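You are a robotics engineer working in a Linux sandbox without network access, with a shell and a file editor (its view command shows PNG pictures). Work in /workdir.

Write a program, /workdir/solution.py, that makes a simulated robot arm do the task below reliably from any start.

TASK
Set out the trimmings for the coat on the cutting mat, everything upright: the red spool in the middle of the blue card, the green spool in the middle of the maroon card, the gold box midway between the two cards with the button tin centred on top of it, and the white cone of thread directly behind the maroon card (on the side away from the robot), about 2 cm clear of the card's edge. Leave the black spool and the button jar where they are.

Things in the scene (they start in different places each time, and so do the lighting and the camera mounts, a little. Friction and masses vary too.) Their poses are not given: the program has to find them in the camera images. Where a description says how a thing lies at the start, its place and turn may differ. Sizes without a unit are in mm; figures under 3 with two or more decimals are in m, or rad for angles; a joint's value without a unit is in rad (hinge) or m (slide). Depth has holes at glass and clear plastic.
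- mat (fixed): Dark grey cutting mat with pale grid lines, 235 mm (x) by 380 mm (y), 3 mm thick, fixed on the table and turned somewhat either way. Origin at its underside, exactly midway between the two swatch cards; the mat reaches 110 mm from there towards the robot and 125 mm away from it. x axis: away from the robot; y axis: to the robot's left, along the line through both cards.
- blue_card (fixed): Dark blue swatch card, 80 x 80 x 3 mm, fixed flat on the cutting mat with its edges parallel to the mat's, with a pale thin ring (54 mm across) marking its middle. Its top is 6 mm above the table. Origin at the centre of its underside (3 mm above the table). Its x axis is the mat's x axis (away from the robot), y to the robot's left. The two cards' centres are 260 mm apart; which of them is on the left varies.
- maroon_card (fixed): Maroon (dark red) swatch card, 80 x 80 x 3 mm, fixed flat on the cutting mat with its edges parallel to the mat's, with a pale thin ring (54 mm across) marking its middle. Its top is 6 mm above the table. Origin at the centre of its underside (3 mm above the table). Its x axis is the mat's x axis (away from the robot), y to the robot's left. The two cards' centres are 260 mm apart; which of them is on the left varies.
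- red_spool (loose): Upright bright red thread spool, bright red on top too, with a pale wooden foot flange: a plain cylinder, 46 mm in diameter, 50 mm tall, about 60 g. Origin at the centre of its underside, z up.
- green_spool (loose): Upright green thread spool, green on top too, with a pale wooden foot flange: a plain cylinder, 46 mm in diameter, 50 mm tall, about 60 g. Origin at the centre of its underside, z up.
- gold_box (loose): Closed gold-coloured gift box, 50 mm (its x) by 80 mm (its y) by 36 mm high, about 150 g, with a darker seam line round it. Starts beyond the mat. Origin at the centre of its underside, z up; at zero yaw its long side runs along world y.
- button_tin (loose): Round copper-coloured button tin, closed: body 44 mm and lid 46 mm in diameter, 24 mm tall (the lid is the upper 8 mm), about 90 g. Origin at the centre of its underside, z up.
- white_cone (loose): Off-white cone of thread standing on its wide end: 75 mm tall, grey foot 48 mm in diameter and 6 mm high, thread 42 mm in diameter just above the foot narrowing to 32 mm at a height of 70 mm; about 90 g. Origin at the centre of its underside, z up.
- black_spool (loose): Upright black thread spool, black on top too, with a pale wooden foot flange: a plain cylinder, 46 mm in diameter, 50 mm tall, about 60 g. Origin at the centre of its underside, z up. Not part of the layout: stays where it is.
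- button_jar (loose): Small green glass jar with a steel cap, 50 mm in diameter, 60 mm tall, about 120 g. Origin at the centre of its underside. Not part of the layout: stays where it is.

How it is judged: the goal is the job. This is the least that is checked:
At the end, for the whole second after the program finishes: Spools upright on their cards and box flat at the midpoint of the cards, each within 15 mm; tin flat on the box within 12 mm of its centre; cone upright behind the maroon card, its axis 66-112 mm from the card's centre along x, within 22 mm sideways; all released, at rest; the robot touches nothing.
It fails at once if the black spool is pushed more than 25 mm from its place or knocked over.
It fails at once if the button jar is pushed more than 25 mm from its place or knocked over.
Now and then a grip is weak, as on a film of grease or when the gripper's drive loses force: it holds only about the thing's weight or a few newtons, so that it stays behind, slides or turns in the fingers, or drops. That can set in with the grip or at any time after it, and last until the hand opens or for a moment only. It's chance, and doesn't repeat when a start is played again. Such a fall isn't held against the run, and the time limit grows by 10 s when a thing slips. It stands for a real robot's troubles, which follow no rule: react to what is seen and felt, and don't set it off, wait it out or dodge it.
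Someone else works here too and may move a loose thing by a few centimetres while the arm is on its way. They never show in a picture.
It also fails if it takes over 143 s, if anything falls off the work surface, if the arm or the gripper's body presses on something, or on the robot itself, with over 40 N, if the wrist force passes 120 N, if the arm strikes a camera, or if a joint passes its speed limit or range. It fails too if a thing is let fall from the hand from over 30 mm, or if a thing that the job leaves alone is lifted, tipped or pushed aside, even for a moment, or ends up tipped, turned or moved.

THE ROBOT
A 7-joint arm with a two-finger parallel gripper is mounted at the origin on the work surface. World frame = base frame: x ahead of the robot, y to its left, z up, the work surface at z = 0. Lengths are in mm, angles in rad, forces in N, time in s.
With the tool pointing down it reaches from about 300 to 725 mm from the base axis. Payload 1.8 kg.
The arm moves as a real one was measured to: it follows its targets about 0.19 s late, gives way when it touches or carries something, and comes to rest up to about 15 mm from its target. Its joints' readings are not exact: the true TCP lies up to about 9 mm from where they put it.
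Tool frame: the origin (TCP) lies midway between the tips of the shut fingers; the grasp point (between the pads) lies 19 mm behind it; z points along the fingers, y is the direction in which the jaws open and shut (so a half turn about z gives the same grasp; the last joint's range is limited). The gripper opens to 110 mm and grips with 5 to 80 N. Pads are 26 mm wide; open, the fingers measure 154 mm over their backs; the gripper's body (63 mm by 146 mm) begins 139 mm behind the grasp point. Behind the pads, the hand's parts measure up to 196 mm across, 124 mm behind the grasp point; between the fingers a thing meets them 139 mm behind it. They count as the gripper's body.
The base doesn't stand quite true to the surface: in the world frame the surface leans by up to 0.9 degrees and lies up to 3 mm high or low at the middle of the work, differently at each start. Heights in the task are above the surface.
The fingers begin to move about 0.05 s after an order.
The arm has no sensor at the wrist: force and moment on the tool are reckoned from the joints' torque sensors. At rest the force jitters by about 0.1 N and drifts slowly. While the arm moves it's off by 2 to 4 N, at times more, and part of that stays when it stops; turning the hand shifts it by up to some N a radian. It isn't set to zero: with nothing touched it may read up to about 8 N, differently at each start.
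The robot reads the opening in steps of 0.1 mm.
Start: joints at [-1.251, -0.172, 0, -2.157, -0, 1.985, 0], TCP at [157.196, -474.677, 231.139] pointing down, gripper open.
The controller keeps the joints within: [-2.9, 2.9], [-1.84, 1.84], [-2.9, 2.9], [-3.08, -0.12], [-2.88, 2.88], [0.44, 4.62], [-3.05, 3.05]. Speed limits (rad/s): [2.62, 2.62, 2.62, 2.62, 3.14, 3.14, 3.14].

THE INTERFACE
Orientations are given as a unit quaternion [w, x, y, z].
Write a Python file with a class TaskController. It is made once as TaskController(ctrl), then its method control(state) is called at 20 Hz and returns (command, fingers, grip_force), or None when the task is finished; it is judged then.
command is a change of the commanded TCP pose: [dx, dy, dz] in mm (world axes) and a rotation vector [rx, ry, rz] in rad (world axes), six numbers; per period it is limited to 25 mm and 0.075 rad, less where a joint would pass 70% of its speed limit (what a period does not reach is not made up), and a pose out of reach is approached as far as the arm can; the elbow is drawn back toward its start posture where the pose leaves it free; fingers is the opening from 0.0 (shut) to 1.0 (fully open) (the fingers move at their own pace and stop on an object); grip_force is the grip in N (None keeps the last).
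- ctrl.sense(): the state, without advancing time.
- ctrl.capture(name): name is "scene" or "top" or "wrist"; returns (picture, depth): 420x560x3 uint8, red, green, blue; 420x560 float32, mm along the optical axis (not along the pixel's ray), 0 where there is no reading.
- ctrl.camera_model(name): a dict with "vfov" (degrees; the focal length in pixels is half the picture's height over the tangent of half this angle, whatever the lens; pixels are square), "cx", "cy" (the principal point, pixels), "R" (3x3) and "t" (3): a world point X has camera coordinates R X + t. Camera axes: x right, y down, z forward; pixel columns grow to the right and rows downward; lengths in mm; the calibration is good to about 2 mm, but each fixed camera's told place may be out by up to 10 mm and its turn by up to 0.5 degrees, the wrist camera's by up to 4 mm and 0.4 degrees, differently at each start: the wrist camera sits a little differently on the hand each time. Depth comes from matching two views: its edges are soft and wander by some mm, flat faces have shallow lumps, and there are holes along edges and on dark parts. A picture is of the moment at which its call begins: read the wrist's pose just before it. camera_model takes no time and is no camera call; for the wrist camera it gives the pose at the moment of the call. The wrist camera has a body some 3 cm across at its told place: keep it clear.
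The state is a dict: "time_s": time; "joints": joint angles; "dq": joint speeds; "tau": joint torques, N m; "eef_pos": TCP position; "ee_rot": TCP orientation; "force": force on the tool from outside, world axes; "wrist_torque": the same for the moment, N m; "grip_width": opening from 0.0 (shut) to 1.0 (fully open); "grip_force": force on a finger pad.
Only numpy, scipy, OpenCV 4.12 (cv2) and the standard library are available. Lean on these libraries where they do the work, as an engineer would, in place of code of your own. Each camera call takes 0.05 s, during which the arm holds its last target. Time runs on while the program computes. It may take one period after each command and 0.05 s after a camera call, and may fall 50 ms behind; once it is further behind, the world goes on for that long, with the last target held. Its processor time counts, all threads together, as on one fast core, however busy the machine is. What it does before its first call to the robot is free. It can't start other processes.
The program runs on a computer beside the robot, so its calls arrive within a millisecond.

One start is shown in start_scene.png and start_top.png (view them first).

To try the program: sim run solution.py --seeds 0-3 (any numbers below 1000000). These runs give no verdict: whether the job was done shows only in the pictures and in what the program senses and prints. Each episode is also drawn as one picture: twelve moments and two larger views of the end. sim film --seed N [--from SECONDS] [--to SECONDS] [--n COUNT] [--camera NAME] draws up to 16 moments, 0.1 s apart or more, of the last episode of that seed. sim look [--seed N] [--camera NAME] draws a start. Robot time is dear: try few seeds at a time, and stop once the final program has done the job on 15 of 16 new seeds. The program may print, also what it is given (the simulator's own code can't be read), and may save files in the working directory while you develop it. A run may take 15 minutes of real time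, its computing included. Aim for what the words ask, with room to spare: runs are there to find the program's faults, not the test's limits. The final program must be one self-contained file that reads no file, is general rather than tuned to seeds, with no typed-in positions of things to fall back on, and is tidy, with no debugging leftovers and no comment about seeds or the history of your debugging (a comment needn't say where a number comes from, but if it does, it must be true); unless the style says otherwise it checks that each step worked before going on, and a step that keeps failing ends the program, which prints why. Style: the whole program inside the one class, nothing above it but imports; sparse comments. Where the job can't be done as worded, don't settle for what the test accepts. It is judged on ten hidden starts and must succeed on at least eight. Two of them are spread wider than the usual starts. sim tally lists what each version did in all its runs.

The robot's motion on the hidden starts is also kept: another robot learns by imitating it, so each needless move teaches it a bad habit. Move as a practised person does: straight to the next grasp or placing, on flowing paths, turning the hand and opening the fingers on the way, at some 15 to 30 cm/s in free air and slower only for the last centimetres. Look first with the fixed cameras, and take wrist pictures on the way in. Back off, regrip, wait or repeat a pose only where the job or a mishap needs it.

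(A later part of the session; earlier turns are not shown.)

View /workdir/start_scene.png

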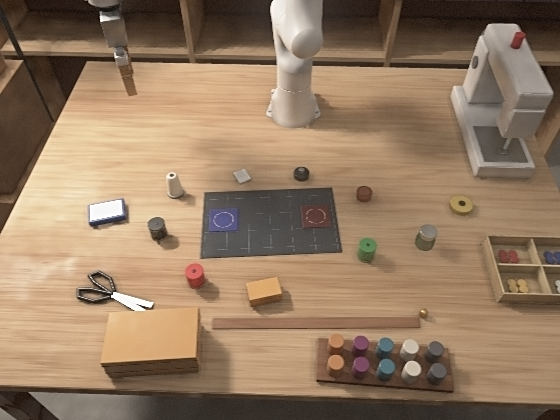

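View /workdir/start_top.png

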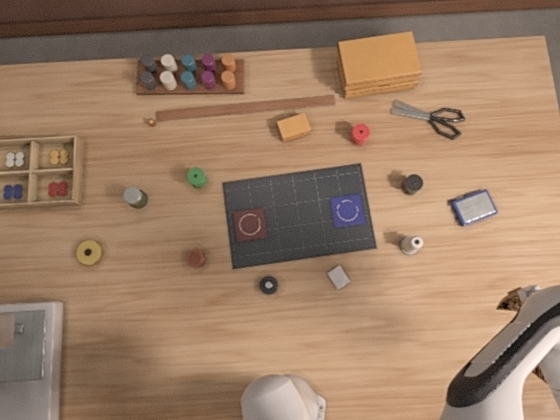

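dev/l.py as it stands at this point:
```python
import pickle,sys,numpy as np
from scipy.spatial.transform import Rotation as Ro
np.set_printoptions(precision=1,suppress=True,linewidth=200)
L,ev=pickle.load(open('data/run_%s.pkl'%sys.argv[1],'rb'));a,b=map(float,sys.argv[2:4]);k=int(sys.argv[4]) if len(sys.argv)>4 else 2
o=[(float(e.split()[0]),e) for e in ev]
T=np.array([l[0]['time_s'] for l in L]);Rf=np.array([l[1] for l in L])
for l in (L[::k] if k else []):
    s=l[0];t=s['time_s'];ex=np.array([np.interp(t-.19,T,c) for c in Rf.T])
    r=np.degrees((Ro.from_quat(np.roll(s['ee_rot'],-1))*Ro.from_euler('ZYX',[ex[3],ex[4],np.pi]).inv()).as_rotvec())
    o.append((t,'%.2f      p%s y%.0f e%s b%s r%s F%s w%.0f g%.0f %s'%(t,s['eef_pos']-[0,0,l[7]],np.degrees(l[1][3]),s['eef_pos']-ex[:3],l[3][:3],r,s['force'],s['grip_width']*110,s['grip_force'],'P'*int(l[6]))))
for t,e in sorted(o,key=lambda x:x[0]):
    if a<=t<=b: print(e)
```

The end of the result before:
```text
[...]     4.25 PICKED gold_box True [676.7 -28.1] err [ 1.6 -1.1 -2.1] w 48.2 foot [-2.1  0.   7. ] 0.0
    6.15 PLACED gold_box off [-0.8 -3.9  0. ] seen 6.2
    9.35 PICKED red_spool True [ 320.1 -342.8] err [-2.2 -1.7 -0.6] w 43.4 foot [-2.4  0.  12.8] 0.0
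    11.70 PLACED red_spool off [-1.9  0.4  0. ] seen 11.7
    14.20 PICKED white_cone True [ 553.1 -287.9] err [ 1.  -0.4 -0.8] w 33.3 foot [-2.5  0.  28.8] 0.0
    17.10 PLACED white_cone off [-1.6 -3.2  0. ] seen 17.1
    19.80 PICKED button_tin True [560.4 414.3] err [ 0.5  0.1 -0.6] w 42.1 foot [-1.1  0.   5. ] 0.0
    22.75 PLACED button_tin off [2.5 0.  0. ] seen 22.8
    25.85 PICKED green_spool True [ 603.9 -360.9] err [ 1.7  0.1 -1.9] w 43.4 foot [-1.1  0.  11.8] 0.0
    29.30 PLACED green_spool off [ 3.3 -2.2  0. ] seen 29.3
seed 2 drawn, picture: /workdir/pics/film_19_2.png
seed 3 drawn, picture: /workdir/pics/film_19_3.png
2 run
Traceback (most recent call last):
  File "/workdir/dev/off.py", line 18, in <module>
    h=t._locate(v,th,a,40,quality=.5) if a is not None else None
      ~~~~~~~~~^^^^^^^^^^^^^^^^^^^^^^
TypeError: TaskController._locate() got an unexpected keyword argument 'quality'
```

```bash
cd /workdir; sed -i 's/,quality=.5//' dev/off.py; python3 dev/l.py 478_10 3 18; python3 - <<'E'
import pickle,numpy as np
L,_=pickle.load(open('/workdir/data/run_478_10.pkl','rb'));print([(round(l[0]['time_s'],1),round(l[5],3)) for l in L if l[5]>.045])
E
```

```text
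3.00   look [628.1 -68.9  80.6] mat [1.  1.3] floor 7.6 golbox [674.4 -30.1]
3.00      p[628.1 -68.9  79.8] y-104 e[1.  1.6 1.6] b[ 0.7 -0.1 -0.5] r[ 0.4 -1.1  0.2] F[ 0.8 -1.5 -0.4] w80 g0 
3.15      p[651.5 -49.7  72.4] y-104 e[-0.8 -0.1  0.1] b[ 0.6 -0.2 -0.5] r[ 0.6 -0.7 -0.2] F[ 1.7 -1.   1.1] w80 g0 
3.25      p[663.8 -39.5  67.7] y-103 e[-1.2 -0.5 -1.2] b[ 0.5 -0.3 -0.3] r[ 0.6 -0.7 -0.4] F[ 1.4 -1.9  0. ] w80 g0 
3.30   look [668.5 -35.5  65. ] mat [0.5 0.5] floor 8.2 golbox [676.  -29.8]
3.40      p[674.7 -30.1  57.1] y-103 e[ 2.   1.9 -3.7] b[ 0.3 -0.5  0.1] r[ 0.5 -0.6 -0.6] F[ 1.  -1.5  1. ] w80 g0 
3.50      p[675.3 -27.4  47.1] y-103 e[0.8 2.8 2.9] b[ 0.2 -0.8  0.4] r[ 0.4  0.  -1. ] F[ 3.4 -1.4  0.9] w80 g0 
3.60   look [671.6 -26.9  36.3] mat [0.1 0.8] floor 8.4 golbox [676.1 -28.9]
3.60      p[671.6 -26.9  36.1] y-103 e[-3.2  3.2 -0.9] b[ 0.5 -1.3  0.5] r[ 0.3  0.8 -0.9] F[1.4 0.2 0.1] w80 g0 
3.75      p[672.8 -28.5  22.5] y-103 e[-3.   1.3  2. ] b[ 1.1 -1.5  0.3] r[ 0.2  0.9 -1. ] F[1.4 1.3 0.7] w80 g0 
3.85      p[675.1 -29.5  15.3] y-103 e[-0.9  0.1  1.9] b[ 1.4 -1.6  0.1] r[ 0.1  0.6 -1.1] F[0.2 0.1 0.2] w80 g0 
3.95      p[676.3 -30.2   9.9] y-103 e[ 0.3 -0.8 -0.6] b[ 1.4 -1.5  0.2] r[-0.   0.4 -1. ] F[1.8 0.7 0.2] w80 g0 
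4.05      p[676.6 -30.4   7.2] y-103 e[ 0.5 -1.3 -2. ] b[ 1.3 -1.2  0.6] r[-0.3  0.4 -0.7] F[ 1.3  0.2 -0. ] w80 g0 
4.15      p[677.1 -30.3   6.8] y-103 e[ 1.  -1.3 -2.2] b[ 1.1 -0.8  1.1] r[-0.5  0.3 -0.4] F[ 1.  -0.3  0.9] w54 g0 
4.25   look [677.7 -30.1   6.8] mat [0.7 0.9] floor 8.3 held [-2.1  0.   7. ] 0.0 48.2 29.9
4.25 PICKED gold_box True [676.7 -28.1] err [ 1.6 -1.1 -2.1] w 48.2 foot [-2.1  0.   7. ] 0.0
4.25      p[677.7 -30.1   6.9] y-103 e[ 1.6 -1.1 -2.2] b[ 0.7 -0.6  1.6] r[-0.6  0.2 -0.2] F[1.1 0.3 0.7] w48 g30 
4.40      p[677.7 -30.1   6.9] y-103 e[ 1.6 -1.2 -2.3] b[ 0.4 -0.4  2. ] r[-0.5  0.2 -0.1] F[ 0.9 -0.2 -0.5] w48 g30 
4.50      p[677.7 -29.8   8.9] y-102 e[ 1.6 -0.9 -2.5] b[ 0.2 -0.3  2.2] r[-0.3  0.2 -0.1] F[ 0.6 -0.8 -1.5] w48 g30 
4.55   look [677.9 -29.7  11.2] mat [0.1 0.2] floor 8.3 held [-2.1  0.   7. ] 0.0 48.2 29.9
4.65      p[675.5 -28.6  20.3] y-101 e[ 0.9  0.  -1.8] b[ 0.1 -0.2  2.4] r[-0.1 -0.3 -0.1] F[ 1.4  0.9 -3.4] w48 g30 
4.75      p[667.5 -26.9  30.4] y-99 e[ 6.6 -1.1 -6.3] b[ 0.  -0.2  2.6] r[-0.1 -0.3 -0.8] F[ 4.4 -1.1 -2.2] w48 g30 
4.85   look [650.2 -23.3  35. ] mat [-1.  -0.7] floor 6.5 held [-2.1  0.   7. ] 0.0 48.2 29.9
4.85      p[650.2 -23.3  37.1] y-96 e[-0.3  0.3 -3.1] b[ 0.  -0.3  2.8] r[-0.1  0.1 -0.4] F[ 3.3 -0.6 -1.5] w48 g30 
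5.00      p[616.2 -16.8  42.4] y-94 e[ 4.4 -1.1  0.5] b[-0.1 -0.2  2.8] r[-0.1  0.5 -1. ] F[ 2.4 -0.8 -2.4] w48 g30 
5.10      p[593.  -12.7  44.5] y-92 e[ 9.3 -2.8  2.5] b[-0.3 -0.1  2.6] r[-0.1  0.5 -1.2] F[ 3.3 -1.2 -1.1] w48 g30 
5.15   look [580.8 -10.3  41.9] mat [0.1 0.6] floor 4.9 held [-2.1  0.   6.9] 0.0 48.2 29.9
5.25      p[554.8  -4.7  41.6] y-89 e[ 3.3 -1.5  1.4] b[-0.7  0.   2.5] r[-0.1  0.5 -0.5] F[ 1.4  0.1 -1.7] w48 g30 
5.35      p[529.6   0.4  38.7] y-89 e[ 9.8 -2.6  1.4] b[-0.8  0.1  2.4] r[-0.1  0.7 -1.2] F[ 1.5 -0.8 -2.7] w48 g30 
5.45   look [509.4   5.2  34.7] mat [-0.3 -0. ] floor 4.1 held [-2.   0.   6.9] 0.0 48.2 29.9
5.45      p[509.4   5.2  35.5] y-88 e[-0.5  0.2 -0.1] b[-0.7  0.1  2.4] r[-0.2  0.8 -0.4] F[ 2.5 -0.8 -1.3] w48 g30 
5.60      p[490.5  10.   31.7] y-88 e[-0.4  1.1  0.7] b[-0.6 -0.1  2.4] r[-0.4  0.5  0.1] F[ 1.8 -0.1 -2. ] w48 g30 
5.70      p[486.   10.8  27.2] y-88 e[0.2 0.7 1.4] b[-0.4 -0.3  2.3] r[-0.4  0.1  0.2] F[ 2.4  0.6 -0.4] w48 g30 
5.75   look [485.4  10.3  23.6] mat [-0.8  1.3] floor 4.2 held [-2.3  0.   6.9] 0.0 48.2 29.9
5.85      p[483.9   8.4  16.9] y-88 e[-1.  -1.9 -1.9] b[-0.3 -0.   2.4] r[-0.2 -0.2 -0. ] F[ 1.7 -0.5 -1.7] w48 g30 P
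5.95      p[482.6   7.   11.5] y-88 e[-2.3 -3.3 -2.2] b[0.1 0.6 2.4] r[-0.1  0.1 -0.1] F[ 2.  -0.7 -2.4] w48 g30 P
6.05      p[482.9   7.2   9.5] y-88 e[-1.9 -3.1 -2.6] b[0.6 1.4 2.4] r[-0.   0.1 -0.1] F[1.2 0.4 1.6] w48 g30 P
6.15   look [483.6   8.4   9.7] mat [-0.3 -0.4] floor 4.0 golbox [482.9   9.3]
6.15 PLACED gold_box off [-0.8 -3.9  0. ] seen 6.2
6.15 PICK red_spool [ 326.9 -338.5]
6.15      p[483.6   8.4   9.7] y-88 e[-0.6 -1.4  0. ] b[0.6 1.5 2.4] r[-0.  -0.1 -0. ] F[1.5 1.3 1. ] w71 g0 
6.30      p[483.6   9.4   9.7] y-88 e[ 1.2  2.4 -0.2] b[0.4 1.1 2.4] r[-0.1 -0.1  0.1] F[1.9 0.2 1.2] w80 g0 
6.40      p[485.1   8.7  12. ] y-88 e[2.7 1.7 0.2] b[0.2 0.9 2.4] r[-0.1 -0.3  0.2] F[ 0.8  0.6 -0.8] w80 g0 
6.45   look [486.6   8.1  14.7] mat [0.2 0.4] floor 4.1 golbox [483.    9.4]
6.55      p[486.5   6.8  24.6] y-88 e[ 4.2 -0.3  1.7] b[-0.2  0.9  2.2] r[-0.1 -0.7  0.1] F[ 1.   0.2 -0.9] w80 g0 
6.65      p[484.5   4.9  38.3] y-88 e[ 2.9 -0.5 -7.4] b[-0.5  1.   2.2] r[-0.2 -0.7  0.1] F[1.7 1.5 0.2] w80 g0 
6.75   look [480.4  -1.9  53.1] mat [ 0.  -1.3] floor 4.0 golbox [483.3   7.8]
6.75      p[480.4  -1.9  53.4] y-88 e[ 0.3 -4.  -0.7] b[-0.5  1.3  2.2] r[-0.3 -0.5  0.2] F[ 2.6  1.6 -0.1] w80 g0 
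6.90      p[470.9 -24.7  72.9] y-88 e[ 1.6 -2.7  2. ] b[-0.6  1.7  2.1] r[-0.4 -0.6  0.2] F[1.8 1.3 0.5] w77 g0 
7.00      p[463.2 -43.3  80.9] y-88 e[4.9 3.2 3.8] b[-0.7  1.8  1.8] r[-0.5 -0.7  0.1] F[1.3 0.5 2.5] w76 g0 
7.05   look [458.6 -53.4  83. ] mat [-1.1 -1.1] floor 3.4 golbox [481.9   5.8]
7.15      p[448.1 -76.   83.8] y-88 e[3.5 0.9 3.6] b[-1.   1.7  1.5] r[-0.3 -0.7  0. ] F[2.4 1.  0. ] w76 g0 
7.25      p[436.7 -99.4  81.8] y-88 e[ 7.5 12.   1.2] b[-1.2  1.7  1.4] r[-0.  -0.4 -0.2] F[ 1.5 -0.1  0.9] w76 g0 
7.35   look [ 425.6 -123.4   80.5] mat [-1.4 -0.8] floor 2.8 golbox [480.3   1.5]
7.35      p[ 425.6 -123.4   80.5] y-88 e[ 2.3  0.9 -0.6] b[-1.3  1.6  1.4] r[ 0.3 -0.2 -0.3] F[ 1.9  0.4 -0.8] w76 g0 
7.50      p[ 409.5 -161.4   80.6] y-88 e[ 3.2  0.9 -0.7] b[-1.5  1.7  1.5] r[ 0.6 -0.4 -0.5] F[ 2.8 -0.6 -0.2] w76 g0 
7.60      p[ 399.  -185.    81.9] y-88 e[4.5 3.5 0.6] b[-1.6  1.8  1.4] r[ 0.4 -0.5 -0.4] F[2.  0.1 0.4] w76 g0 
7.65   look [ 393.7 -196.4   83.4] mat [0. 0.] floor 2.0 redool [ 322.9 -342. ] whione [ 549.1 -284.8]
7.75      p[ 382.  -218.6   83.6] y-88 e[1.4 0.6 1.5] b[-1.8  1.8  1.3] r[ 0.3 -0.6 -0.3] F[ 1.7  0.6 -0.8] w76 g0 
7.85      p[ 370.  -238.9   83. ] y-88 e[ 5.1 14.5  0.9] b[-1.8  1.6  1.3] r[ 0.5 -0.7 -0.3] F[1.6 0.4 0.8] w76 g0 
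7.95   look [ 359.4 -260.1   83.5] mat [-1.5 -1.3] floor 1.4 redool [ 321.5 -343. ] whione [ 547.4 -286.4]
7.95      p[ 359.4 -260.1   83.2] y-88 e[0.4 6.2 0.6] b[-1.8  1.1  1.2] r[ 0.5 -0.8 -0.3] F[2.2 0.8 0.3] w76 g0 
8.10      p[ 345.7 -293.3   83.3] y-88 e[2.7 7.1 0.8] b[-2.   0.5  1.1] r[ 0.3 -0.9 -0.3] F[ 1.3 -0.5 -0.4] w76 g0 
8.20      p[ 338.  -312.1   82.9] y-88 e[4.3 7.5 0.6] b[-2.3  0.   1. ] r[ 0.1 -0.8 -0.2] F[ 1.4 -0.9 -0.3] w76 g0 
8.25   look [ 334.3 -320.    83.1] mat [-1.4 -0.1] floor 0.7 redool [ 320. -343.]
8.35      p[ 327.1 -332.3   79. ] y-88 e[ 1.4  2.8 -1.4] b[-2.5 -0.3  1.2] r[ 0.1 -0.3  0. ] F[ 1.7 -0.8  1. ] w76 g0 
8.45      p[ 322.2 -340.1   71.5] y-88 e[0.3 2.2 3.2] b[-2.5 -0.5  1.3] r[-0.   0.2  0.2] F[-0.  -0.3  0.8] w76 g0 
8.55   look [ 320.4 -344.2   60.6] mat [0.1 0.2] floor 0.3 redool [ 320.1 -342.8]
8.55      p[ 320.4 -344.2   60.6] y-88 e[-1.  -1.4 -1. ] b[-2.4 -0.3  1.4] r[-0.2  0.3  0.3] F[ 1.1 -0.4  0.4] w76 g0 
8.70      p[ 320.4 -345.5   40.8] y-88 e[-0.2 -2.5  0.7] b[-2.4  0.   1.5] r[-0.1  0.4  0.3] F[ 1.3 -0.1  1. ] w76 g0 
8.80      p[ 320.2 -344.3   29.2] y-88 e[ 0.  -1.3  1. ] b[-2.3  0.3  1.6] r[0.  0.6 0.3] F[ 1.1 -0.2  0.6] w76 g0 
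8.90      p[ 320.2 -342.6   20.2] y-88 e[ 0.1  0.3 -1.6] b[-2.4  0.3  1.9] r[0.1 0.6 0.3] F[1.  0.2 0.2] w76 g0 
9.00      p[ 320.  -341.6   14.4] y-88 e[-0.1  1.3 -2.3] b[-2.4  0.   2.4] r[0.1 0.6 0.3] F[ 2.5 -0.  -0.1] w76 g0 
9.10      p[ 319.4 -341.8   12.1] y-88 e[-0.7  1.  -2.3] b[-2.2 -0.2  3. ] r[0.2 0.6 0.2] F[ 1.8  0.6 -0. ] w76 g0 
9.20      p[ 318.4 -343.1   12.3] y-88 e[-1.7 -0.3 -1.7] b[-1.9 -0.3  3.4] r[0.2 0.5 0.1] F[0.9 0.3 0.1] w67 g0 
9.30      p[ 317.9 -344.3   12.9] y-88 e[-2.2 -1.5 -1.1] b[-1.3  0.   3.8] r[0.1 0.4 0. ] F[ 0.5  0.6 -0.3] w43 g30 
9.35   look [ 317.9 -344.6   13.4] mat [0. 0.] floor 0.0 held [-2.4  0.  12.8] 0.0 43.4 29.9
9.35 PICKED red_spool True [ 320.1 -342.8] err [-2.2 -1.7 -0.6] w 43.4 foot [-2.4  0.  12.8] 0.0
9.45      p[ 318.5 -344.3   13.7] y-88 e[-1.6 -1.4 -0.5] b[-1.   0.3  3.9] r[0.1 0.3 0. ] F[ 0.2  0.1 -0.9] w43 g30 
9.55      p[ 319.7 -343.9   14.6] y-88 e[-0.4 -1.  -0.8] b[-0.8  0.5  3.9] r[0.1 0.2 0.1] F[ 0.8  0.1 -1.3] w43 g30 
9.65   look [ 322.8 -344.5   19.3] mat [0. 0.] floor 0.2 held [-2.3  0.  12.8] 0.0 43.4 29.9
9.65      p[ 322.8 -344.5   19.3] y-88 e[ 2.5 -1.9  1.8] b[-1.1  0.6  3.8] r[-0.2 -0.3  0.3] F[ 0.8 -0.9 -2.7] w43 g30 
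9.80      p[ 330.5 -336.    32.3] y-88 e[ 4.7 -0.9  1.5] b[-1.5  0.7  3.6] r[-0.2 -1.   0.6] F[ 0.7 -2.  -0.7] w43 g30 
9.90      p[ 338.6 -322.1   39.9] y-88 e[ 1.7 -1.9  0.5] b[-1.8  0.6  3.5] r[ 0.  -1.2  0.4] F[-0.2 -2.3 -0.2] w43 g30 
9.95   look [ 343.9 -313.2   42.3] mat [0. 0.] floor 0.7 held [-2.4  0.  12.9] 0.0 43.4 29.9
10.05      p[ 357.2 -293.1   46.4] y-88 e[1.3 1.4 2.4] b[-1.9  0.5  3.3] r[ 0.2 -1.1  0.4] F[ 0.5 -0.7 -1.4] w43 g30 
10.15      p[ 372.4 -273.    48.8] y-88 e[-5.9 -8.6  2.6] b[-2.   0.4  3.1] r[ 0.1 -1.2  0.5] F[ 0.9 -2.6  0.7] w43 g30 
10.25   look [ 387.4 -251.5   48.2] mat [0. 0.] floor 1.7 whione [ 547.7 -285.1] held [-2.6  0.  12.8] 0.0 43.4 29.9
10.25      p[ 387.4 -251.5   48. ] y-88 e[0.6 1.4 2.5] b[-2.   0.3  2.9] r[ 0.1 -1.1  0.6] F[ 1.1 -2.7 -1.2] w43 g30 
10.40      p[ 410.1 -218.3   47.2] y-88 e[-1.5  1.3  1.5] b[-2.   0.1  2.8] r[ 0.1 -1.1  0.6] F[ 0.8  1.1 -1.2] w43 g30 
10.50      p[ 425.3 -198.9   45.9] y-88 e[-3.2 -2.3  0.2] b[-2.  -0.1  2.8] r[ 0.2 -1.   0.5] F[ 0.7 -0.9  0.5] w43 g30 
10.55   look [ 433.1 -189.6   44.8] mat [2.3 2. ] floor 2.8 whione [ 550.1 -283.2] held [-2.5  0.  12.8] 0.0 43.4 29.9
10.65      p[ 448.9 -171.    43.6] y-88 e[ 1.1 -0.4 -0.9] b[-2.1 -0.1  2.8] r[ 0.1 -1.1  0.4] F[ 1.4 -0.2 -2.5] w43 g30 
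10.75      p[ 462.6 -153.9   42.7] y-88 e[-3.5 -7.7 -0.8] b[-2.3 -0.   3. ] r[ 0.1 -1.2  0.4] F[ 2.5 -1.2 -1.1] w43 g30 
10.85   look [ 473.  -139.3   41.4] mat [1.6 3.2] floor 3.5 whione [ 551.6 -280. ] held [-2.5  0.  12.9] 0.0 43.4 29.9
10.85      p[ 473.  -139.3   41.3] y-88 e[ 1.3 -0.5 -1.2] b[-2.5  0.1  3.1] r[ 0.2 -1.1  0.4] F[1.2 0.5 0.5] w43 g30 
11.00      p[ 484.  -124.9   38. ] y-88 e[ 1.7  0.1 -1.3] b[-2.7  0.   3.4] r[ 0.2 -0.9  0.3] F[ 2.  -0.5 -0.1] w43 g30 
11.10      p[ 486.7 -120.4   33.7] y-88 e[ 1.5  0.8 -0.7] b[-3.1 -0.2  3.7] r[ 0.2 -0.6  0.3] F[ 2.4 -0.6 -0.4] w43 g30 
11.15   look [ 486.5 -119.1   31. ] mat [-0.6 -3.1] floor 3.8 golbox [481.4   2.7] held [-2.6  0.  12.9] 0.0 43.4 29.9
11.25      p[ 484.4 -117.1   26.3] y-88 e[-1.9  2.2 -1.7] b[-2.9 -0.6  3.9] r[0.4 0.2 0.1] F[ 1.3 -0.4 -1. ] w43 g30 P
11.35      p[ 482.7 -116.1   23.2] y-88 e[-4.2  2.1 -0. ] b[-2.2 -1.   3.9] r[0.5 0.5 0.1] F[ 1.5  0.1 -1.3] w43 g30 P
11.45      p[ 482.3 -116.6   21. ] y-88 e[-4.5  1.6 -0.7] b[-1.3 -1.4  3.9] r[0.4 0.6 0.1] F[ 0.9  0.7 -0.9] w43 g30 P
11.55      p[ 483.5 -118.3   18.8] y-88 e[-3.3  0.3 -0.1] b[-0.5 -1.5  3.9] r[0.3 0.4 0.1] F[-3.4  2.1 15.2] w43 g30 P
11.65      p[ 485.2 -119.8   18.6] y-88 e[-1.5 -0.5  2.6] b[-0.1 -1.4  3.9] r[0.2 0.2 0. ] F[1.  0.4 0.1] w52 g0 P
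11.70   look [ 485.1 -119.8   18.5] mat [0.2 0.7] floor 3.6 redool [ 484.5 -117.5]
11.70 PLACED red_spool off [-1.9  0.4  0. ] seen 11.7
11.70 PICK white_cone [ 551.2 -282.3]
11.80      p[ 485.4 -118.7   18.6] y-88 e[ 1.9 -0.4 -0.3] b[-0.4 -1.3  3.9] r[0.2 0.2 0.1] F[ 0.6 -0.4 -0.3] w75 g0 
11.90      p[ 486.2 -117.5   19.5] y-88 e[ 2.7  0.8 -0.5] b[-0.7 -1.4  3.9] r[0.1 0.1 0.2] F[ 0.8 -0.  -2.1] w76 g0 
12.00   look [ 488.7 -117.5   24.4] mat [0.3 0.2] floor 3.7 redool [ 484.9 -117.9]
12.00      p[ 488.7 -117.5   24.6] y-88 e[5.2 0.8 2.2] b[-1.2 -1.4  3.7] r[-0.  -0.4  0.2] F[ 1.3  0.1 -2.2] w76 g0 
12.15      p[ 486.8 -118.6   41.5] y-87 e[ 3.2 -0.2  0.7] b[-1.5 -1.4  3.5] r[-0.3 -0.4  0.2] F[ 1.8  0.1 -2.1] w76 g0 
12.25      p[ 484.6 -121.    56.2] y-84 e[ 0.5 -1.5 -2.7] b[-1.6 -1.3  3.4] r[-0.6 -0.3 -0.3] F[ 1.8  0.1 -1.2] w76 g0 
12.30   look [ 484.7 -123.8   64. ] mat [-0.8 -1.3] floor 4.2 golbox [481.1   2. ] redool [ 484.5 -118.9] whione [ 552.3 -280.2]
12.40      p[ 489.2 -134.3   76.8] y-76 e[ 0.9 -4.6  1.3] b[-1.7 -1.   3.3] r[-0.9 -0.7 -1. ] F[0.5 0.4 1.3] w76 g0 
12.50      p[ 497.  -149.8   86.1] y-71 e[-2.7  7.3  1.3] b[-1.8 -0.8  3.1] r[-1.  -1.1 -4.8] F[0.3 1.9 0.1] w71 g0 
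12.60   look [ 505.6 -169.3   92.7] mat [ 0.3 -1.9] floor 5.1 golbox [482.9  -0.5] redool [ 484.7 -120.9] whione [ 552.6 -284.4]
12.60      p[ 505.6 -169.3   91.5] y-62 e[0.6 0.5 4.6] b[-1.8 -0.8  2.8] r[-1.  -1.1 -2.8] F[0.6 0.8 0.6] w68 g0 
12.75      p[ 519.5 -203.9   95.6] y-57 e[-1.2  2.8  2.7] b[-1.8 -0.9  2.5] r[-1.  -0.8 -3.6] F[1.  0.8 0.1] w68 g0 
12.85      p[ 528.7 -226.9   97. ] y-54 e[-2.3  3.9  0.2] b[-1.8 -0.9  2.4] r[-1.  -0.6 -4.1] F[ 1.4  0.9 -0.8] w68 g0 
12.90   look [ 533.1 -237.7   99.5] mat [-1.2 -2. ] floor 5.4 redool [ 484.6 -122.5] greool [ 605.4 -359.3] whione [ 552.9 -286.9]
13.00      p[ 540.9 -257.1  100.6] y-52 e[-0.4 -1.8 -0.9] b[-1.7 -0.7  2.5] r[-1.  -0.4 -2.1] F[-0.3  0.1 -0.1] w68 g0 
13.10      p[ 547.4 -272.2  101.9] y-52 e[-1.6  2.7 -0.5] b[-1.7 -0.4  2.6] r[-1.  -0.4 -1.8] F[1.  0.3 0.8] w68 g0 
13.20   look [ 552.2 -281.6   99.9] mat [-0.6 -1.1] floor 5.2 greool [ 604.5 -360.1] whione [ 552.7 -288.2]
13.20      p[ 552.2 -281.6   99.8] y-52 e[ 1.5 -2.2 -0.9] b[-1.9 -0.1  2.7] r[-1.  -0.5 -0.4] F[1.4 0.2 1.6] w68 g0 
13.35      p[ 550.5 -285.2   84.9] y-52 e[-2.1 -0.2  1. ] b[-1.8 -0.1  2.8] r[-0.5  0.5  0.4] F[ 1.5  0.2 -0.7] w68 g0 
13.45      p[ 548.1 -285.3   73. ] y-52 e[-4.7  0.8  4.2] b[-1.2 -0.1  2.6] r[-0.2  1.1  0.4] F[-0.4  0.5  1. ] w68 g0 
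13.50   look [ 548.7 -286.2   67.6] mat [0.4 0.4] floor 5.0 greool [ 604.8 -359.6] whione [ 553.1 -287.9]
13.60      p[ 551.8 -288.5   56.1] y-52 e[-0.9 -1.1  3.6] b[-1.  -0.   2.1] r[-0.3  0.8  0.3] F[ 1.6 -0.2 -0.7] w68 g0 
13.70      p[ 553.3 -289.4   45.5] y-52 e[ 0.6 -1.3  5.9] b[-1.   0.3  1.6] r[-0.3  0.7  0.2] F[1.7 0.1 1.2] w68 g0 
13.80      p[ 553.  -288.9   37. ] y-52 e[ 0.2 -0.8  0.5] b[-1.1  0.5  1.4] r[-0.2  0.7  0.2] F[0.1 0.7 1.7] w68 g0 
13.90      p[ 552.4 -288.2   31.8] y-52 e[-0.6 -0.2 -1.3] b[-1.   0.6  1.6] r[-0.1  0.7  0.2] F[ 0.2  0.6 -0.1] w68 g0 
14.00      p[ 552.6 -287.9   30.5] y-52 e[-0.5 -0.  -1.6] b[-0.9  0.6  2. ] r[-0.1  0.7  0.2] F[0.6 1.  1.2] w68 g0 
14.10      p[ 553.6 -288.1   30.8] y-52 e[ 0.5 -0.2 -1.2] b[-1.   0.6  2.4] r[-0.1  0.5  0.1] F[0.4 1.4 0.6] w42 g0 
14.20   look [ 554.1 -288.3   31.2] mat [0. 0.] floor 4.9 greool [ 605.1 -358.7] held [-2.5  0.  28.8] 0.0 33.3 29.9
14.20 PICKED white_cone True [ 553.1 -287.9] err [ 1.  -0.4 -0.8] w 33.3 foot [-2.5  0.  28.8] 0.0
14.20      p[ 554.1 -288.3   31.2] y-52 e[ 1.  -0.4 -1. ] b[-1.2  0.7  2.6] r[-0.   0.4  0.1] F[ 0.4  1.6 -0.3] w33 g30 
14.35      p[ 554.2 -288.5   31.3] y-52 e[ 1.1 -0.7 -1.1] b[-1.4  0.8  2.8] r[-0.   0.3  0.1] F[ 0.4  1.3 -1. ] w33 g30 
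14.45      p[ 554.7 -289.    33.7] y-52 e[ 1.7 -1.1 -0.6] b[-1.5  0.9  2.8] r[-0.1  0.1  0.1] F[-0.   0.7 -2.6] w33 g30 
14.50   look [ 555.9 -289.6   36.5] mat [-0.2 -0. ] floor 5.0 greool [ 604.9 -358.7] held [-2.2  0.  28.8] 0.0 33.3 29.9
14.60      p[ 558.8 -290.6   46.3] y-52 e[ 5.5 -3.5  1.5] b[-2.   1.2  2.6] r[-0.5 -0.7  0.1] F[-0.4  0.3 -2.1] w33 g30 
14.70      p[ 560.3 -286.6   56.7] y-52 e[  3.9 -10.4  -3.8] b[-2.4  1.6  2.6] r[-0.6 -1.1  0.4] F[ 0.1 -1.  -0.3] w33 g30 
14.80   look [ 560.8 -271.5   62.2] mat [0.3 0. ] floor 4.8 greool [ 605.2 -358.7] held [-2.6  0.  28.7] 0.0 33.3 29.9
14.80      p[ 560.8 -271.5   62.7] y-52 e[ 1.9 -4.6 -1. ] b[-2.6  1.9  2.6] r[-0.4 -1.1  0.8] F[ 0.2 -2.6 -0.6] w33 g30 
14.95      p[ 568.  -234.8   65.8] y-52 e[-0.  -5.2  0.2] b[-2.6  2.1  2.6] r[ 0.1 -0.9  0.9] F[ 0.5  0.2 -0.9] w33 g30 
15.05      p[ 574.6 -208.2   66.4] y-52 e[ 0.8 -6.6  1. ] b[-2.7  2.3  2.6] r[ 0.4 -0.8  0.9] F[-0.2 -1.6 -0.2] w33 g30 
15.10   look [ 577.5 -194.4   64.7] mat [2.3 3.5] floor 5.3 redool [ 488.4 -121.8] greool [ 605.8 -357.5] held [-2.4  0.  28.8] 0.0 33.3 29.9
15.20      p[ 581.7 -166.    64.6] y-52 e[2.3 2.3 0.5] b[-2.9  2.2  2.5] r[ 0.8 -0.5  0.6] F[ 0.5 -0.5  1.2] w33 g30 
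15.30      p[ 584.  -138.7   64. ] y-52 e[ 0.1 -7.9  0.1] b[-3.   1.9  2.5] r[ 1.  -0.3  0.6] F[ 0.9 -0.4 -1.4] w33 g30 
15.40   look [ 584.7 -113.    62.4] mat [ 0.3 -0.7] floor 5.6 golbox [487.4   1.9] held [-2.2  0.  28.8] 0.0 33.3 29.9
15.40      p[ 584.7 -113.    63. ] y-52 e[-0.3  3.6 -0.1] b[-3.   1.7  2.5] r[ 1.2 -0.   0.5] F[ 1.4 -1.3 -1.5] w33 g30 
15.55      p[585.  -74.4  63.8] y-52 e[-2.1  0.7  0.5] b[-2.8  1.4  2.5] r[1.1 0.3 0.4] F[ 0.7 -0.7 -0.8] w33 g30 
15.65      p[585.  -49.2  64.5] y-52 e[-2.5 -2.7  1.2] b[-2.7  1.3  2.4] r[1.  0.4 0.4] F[ 1.7 -0.4  0.3] w33 g30 
15.70   look [584.9 -36.3  63.2] mat [1.7 1.5] floor 5.9 redool [ 488.4 -117.8] held [-2.5  0.  28.8] 0.0 33.3 29.9
15.80      p[584.4  -9.5  63.8] y-52 e[-2.1  3.2  1.3] b[-2.5  1.1  2.4] r[0.8 0.4 0.3] F[ 1.4 -1.1  1.3] w33 g30 
15.90      p[582.6  16.5  63.6] y-52 e[-1.1 -8.4  1. ] b[-2.4  0.8  2.3] r[0.8 0.4 0.4] F[-0.1 -0.8  0.1] w33 g30 
16.00   look [579.8  41.5  61.8] mat [1.3 0.9] floor 6.1 golbox [486.4   7.4] redool [ 489.5 -115.6] held [-2.7  0.  28.8] 0.0 33.3 29.9
16.00      p[579.8  41.5  62.3] y-52 e[-2.4  2.4  0.6] b[-2.2  0.6  2.2] r[0.7 0.4 0.4] F[ 1.5 -0.1 -1.8] w33 g30 
16.15      p[574.9  78.4  61.5] y-52 e[-2.2 -0.4  0.6] b[-2.   0.5  2.2] r[0.6 0.4 0.3] F[ 0.4  0.2 -0.4] w33 g30 
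16.25      p[571.8  99.1  60.8] y-52 e[-1.8 -3.7  1.5] b[-1.7  0.4  2.1] r[0.5 0.3 0.3] F[0.3 0.5 0.4] w33 g30 
16.30   look [570.4 108.1  59.1] mat [0.9 2.6] floor 6.4 golbox [486.8   9.5] held [-2.2  0.  28.8] 0.0 33.3 29.9
16.40      p[568.1 123.9  57. ] y-52 e[-2.  -0.9  0.9] b[-1.4  0.5  2. ] r[0.3 0.1 0.3] F[ 0.9 -0.   0.4] w33 g30 
16.50      p[566.2 135.5  53.2] y-52 e[-2.1 -3.3  1.6] b[-1.   0.5  1.9] r[0.2 0.1 0.2] F[ 0.4  0.9 -0.1] w33 g30 
16.60   look [565.1 142.5  47.6] mat [0.3 1.3] floor 6.7 golbox [487.   10.8] held [-2.4  0.  28.8] 0.0 33.3 29.9
16.60      p[565.1 142.5  47.5] y-52 e[-3.   1.2 -1.1] b[-0.5  0.3  2.1] r[0.3 0.1 0.2] F[ 0.1  1.2 -1.5] w33 g30 
16.75      p[564.3 146.7  39.5] y-52 e[-4.   2.5 -1.2] b[ 0.2 -0.2  2.3] r[0.3 0.3 0.1] F[-0.4 -0.4 -0.7] w33 g30 P
16.85      p[564.7 146.5  35.7] y-52 e[-3.8  1.5 -0.9] b[ 1.  -0.5  2.3] r[0.3 0.3 0.1] F[-0.2  0.2 -1.4] w33 g30 P
16.95      p[565.8 145.3  33.8] y-52 e[-2.7  0.2 -0.6] b[ 1.6 -0.6  2.3] r[ 0.2  0.2 -0. ] F[-1.7  1.3  4.8] w33 g30 P
17.05      p[567.3 145.1  33.6] y-52 e[-1.3 -0.2  2. ] b[ 2.  -0.6  2.3] r[ 0.2 -0.  -0. ] F[0.6 1.5 0.4] w42 g0 P
17.10   look [567.3 145.   33.4] mat [0.1 0.6] floor 6.5 golbox [487.1  11.5] whione [565.9 145.5]
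17.10 PLACED white_cone off [-1.6 -3.2  0. ] seen 17.1
17.10 PICK button_tin [561.9 412.5]
17.20      p[567.2 145.3  33.4] y-52 e[ 1.4  0.  -0.5] b[ 1.7 -0.6  2.3] r[ 0.  -0.   0.1] F[1.2 1.7 1.3] w67 g0 
17.30      p[567.3 146.   33.9] y-52 e[ 1.5  0.6 -1.1] b[ 1.5 -0.7  2.4] r[-0.  -0.1  0.2] F[0.9 1.2 0.2] w68 g0 
17.40   look [569.4 146.6  38.1] mat [ 0.3 -1.3] floor 6.7 golbox [487.3  11.9] whione [566.2 145.7]
17.40      p[569.4 146.6  38.3] y-52 e[3.6 1.3 0.9] b[ 1.2 -0.8  2.3] r[-0.  -0.5  0.2] F[-0.7  1.5 -0.6] w68 g0 
17.55      p[570.9 145.4  54.8] y-52 e[ 5.2  0.  -1.2] b[ 0.7 -0.8  2.3] r[-0.3 -1.1  0.2] F[ 1.7  0.7 -1.8] w68 g0 
17.65      p[569.3 144.4  69.7] y-52 e[ 3.6 -1.6 -5. ] b[ 0.3 -0.7  2.4] r[-0.6 -1.   0.2] F[ 1.1 -1.  -1.1] w68 g0 
17.70   look [568.6 145.7  77.2] mat [ 0.2 -1.2] floor 6.7 golbox [487.2  10.9] whione [566.5 145. ]
17.80      p[568.3 154.2  91.6] y-52 e[ 2.6 -0.1 -0.8] b[ 0.1 -0.7  2.5] r[-0.6 -1.1  0.3] F[ 1.1 -1.2  1.2] w68 g0 
17.90      p[569.8 169.4 100.8] y-52 e[  4.5 -12.2   1.4] b[-0.2 -0.6  2.4] r[-0.5 -1.4  0.3] F[ 1.2 -2.5  1.5] w73 g0 
18.00   look [570.5 190.  101.9] mat [-0.4 -1. ] floor 6.9 golbox [487.8  11.1] whione [567.4 145.9] blaool [411.2 267.6]
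18.00      p[570.5 190.  102.4] y-52 e[ 5.5 -5.3  3.9] b[-0.5 -0.2  2.1] r[-0.2 -1.5  0.3] F[ 0.9 -1.3  0.7] w76 g0 
[(0.0, 0.366), (4.2, 0.078), (4.5, 0.058), (4.8, 0.055), (5.2, 0.07), (5.5, 0.071), (5.8, 0.067), (6.2, 0.057), (6.5, 0.049), (7.0, 0.055), (9.3, 0.055), (9.9, 0.055), (10.2, 0.053), (10.6, 0.059), (10.8, 0.074), (11.2, 0.087), (11.7, 0.053), (12.3, 0.046), (14.2, 0.057), (14.5, 0.068), (15.1, 0.053), (15.4, 0.069), (15.7, 0.076), (16.0, 0.072), (16.3, 0.06), (16.6, 0.058), (17.1, 0.052), (18.0, 0.051), (19.8, 0.065), (20.1, 0.057), (20.4, 0.074), (20.7, 0.05), (21.0, 0.046), (21.3, 0.062), (21.6, 0.051), (21.9, 0.066), (22.2, 0.073), (22.8, 0.05), (23.1, 0.056), (23.4, 0.059), (23.6, 0.049), (23.9, 0.046), (25.9, 0.066), (26.1, 0.063), (27.6, 0.057), (27.9, 0.084), (28.2, 0.075), (28.6, 0.084), (28.9, 0.154), (29.3, 0.064), (29.6, 0.069), (29.9, 0.047), (30.2, 0.063), (30.4, 0.083)]
```

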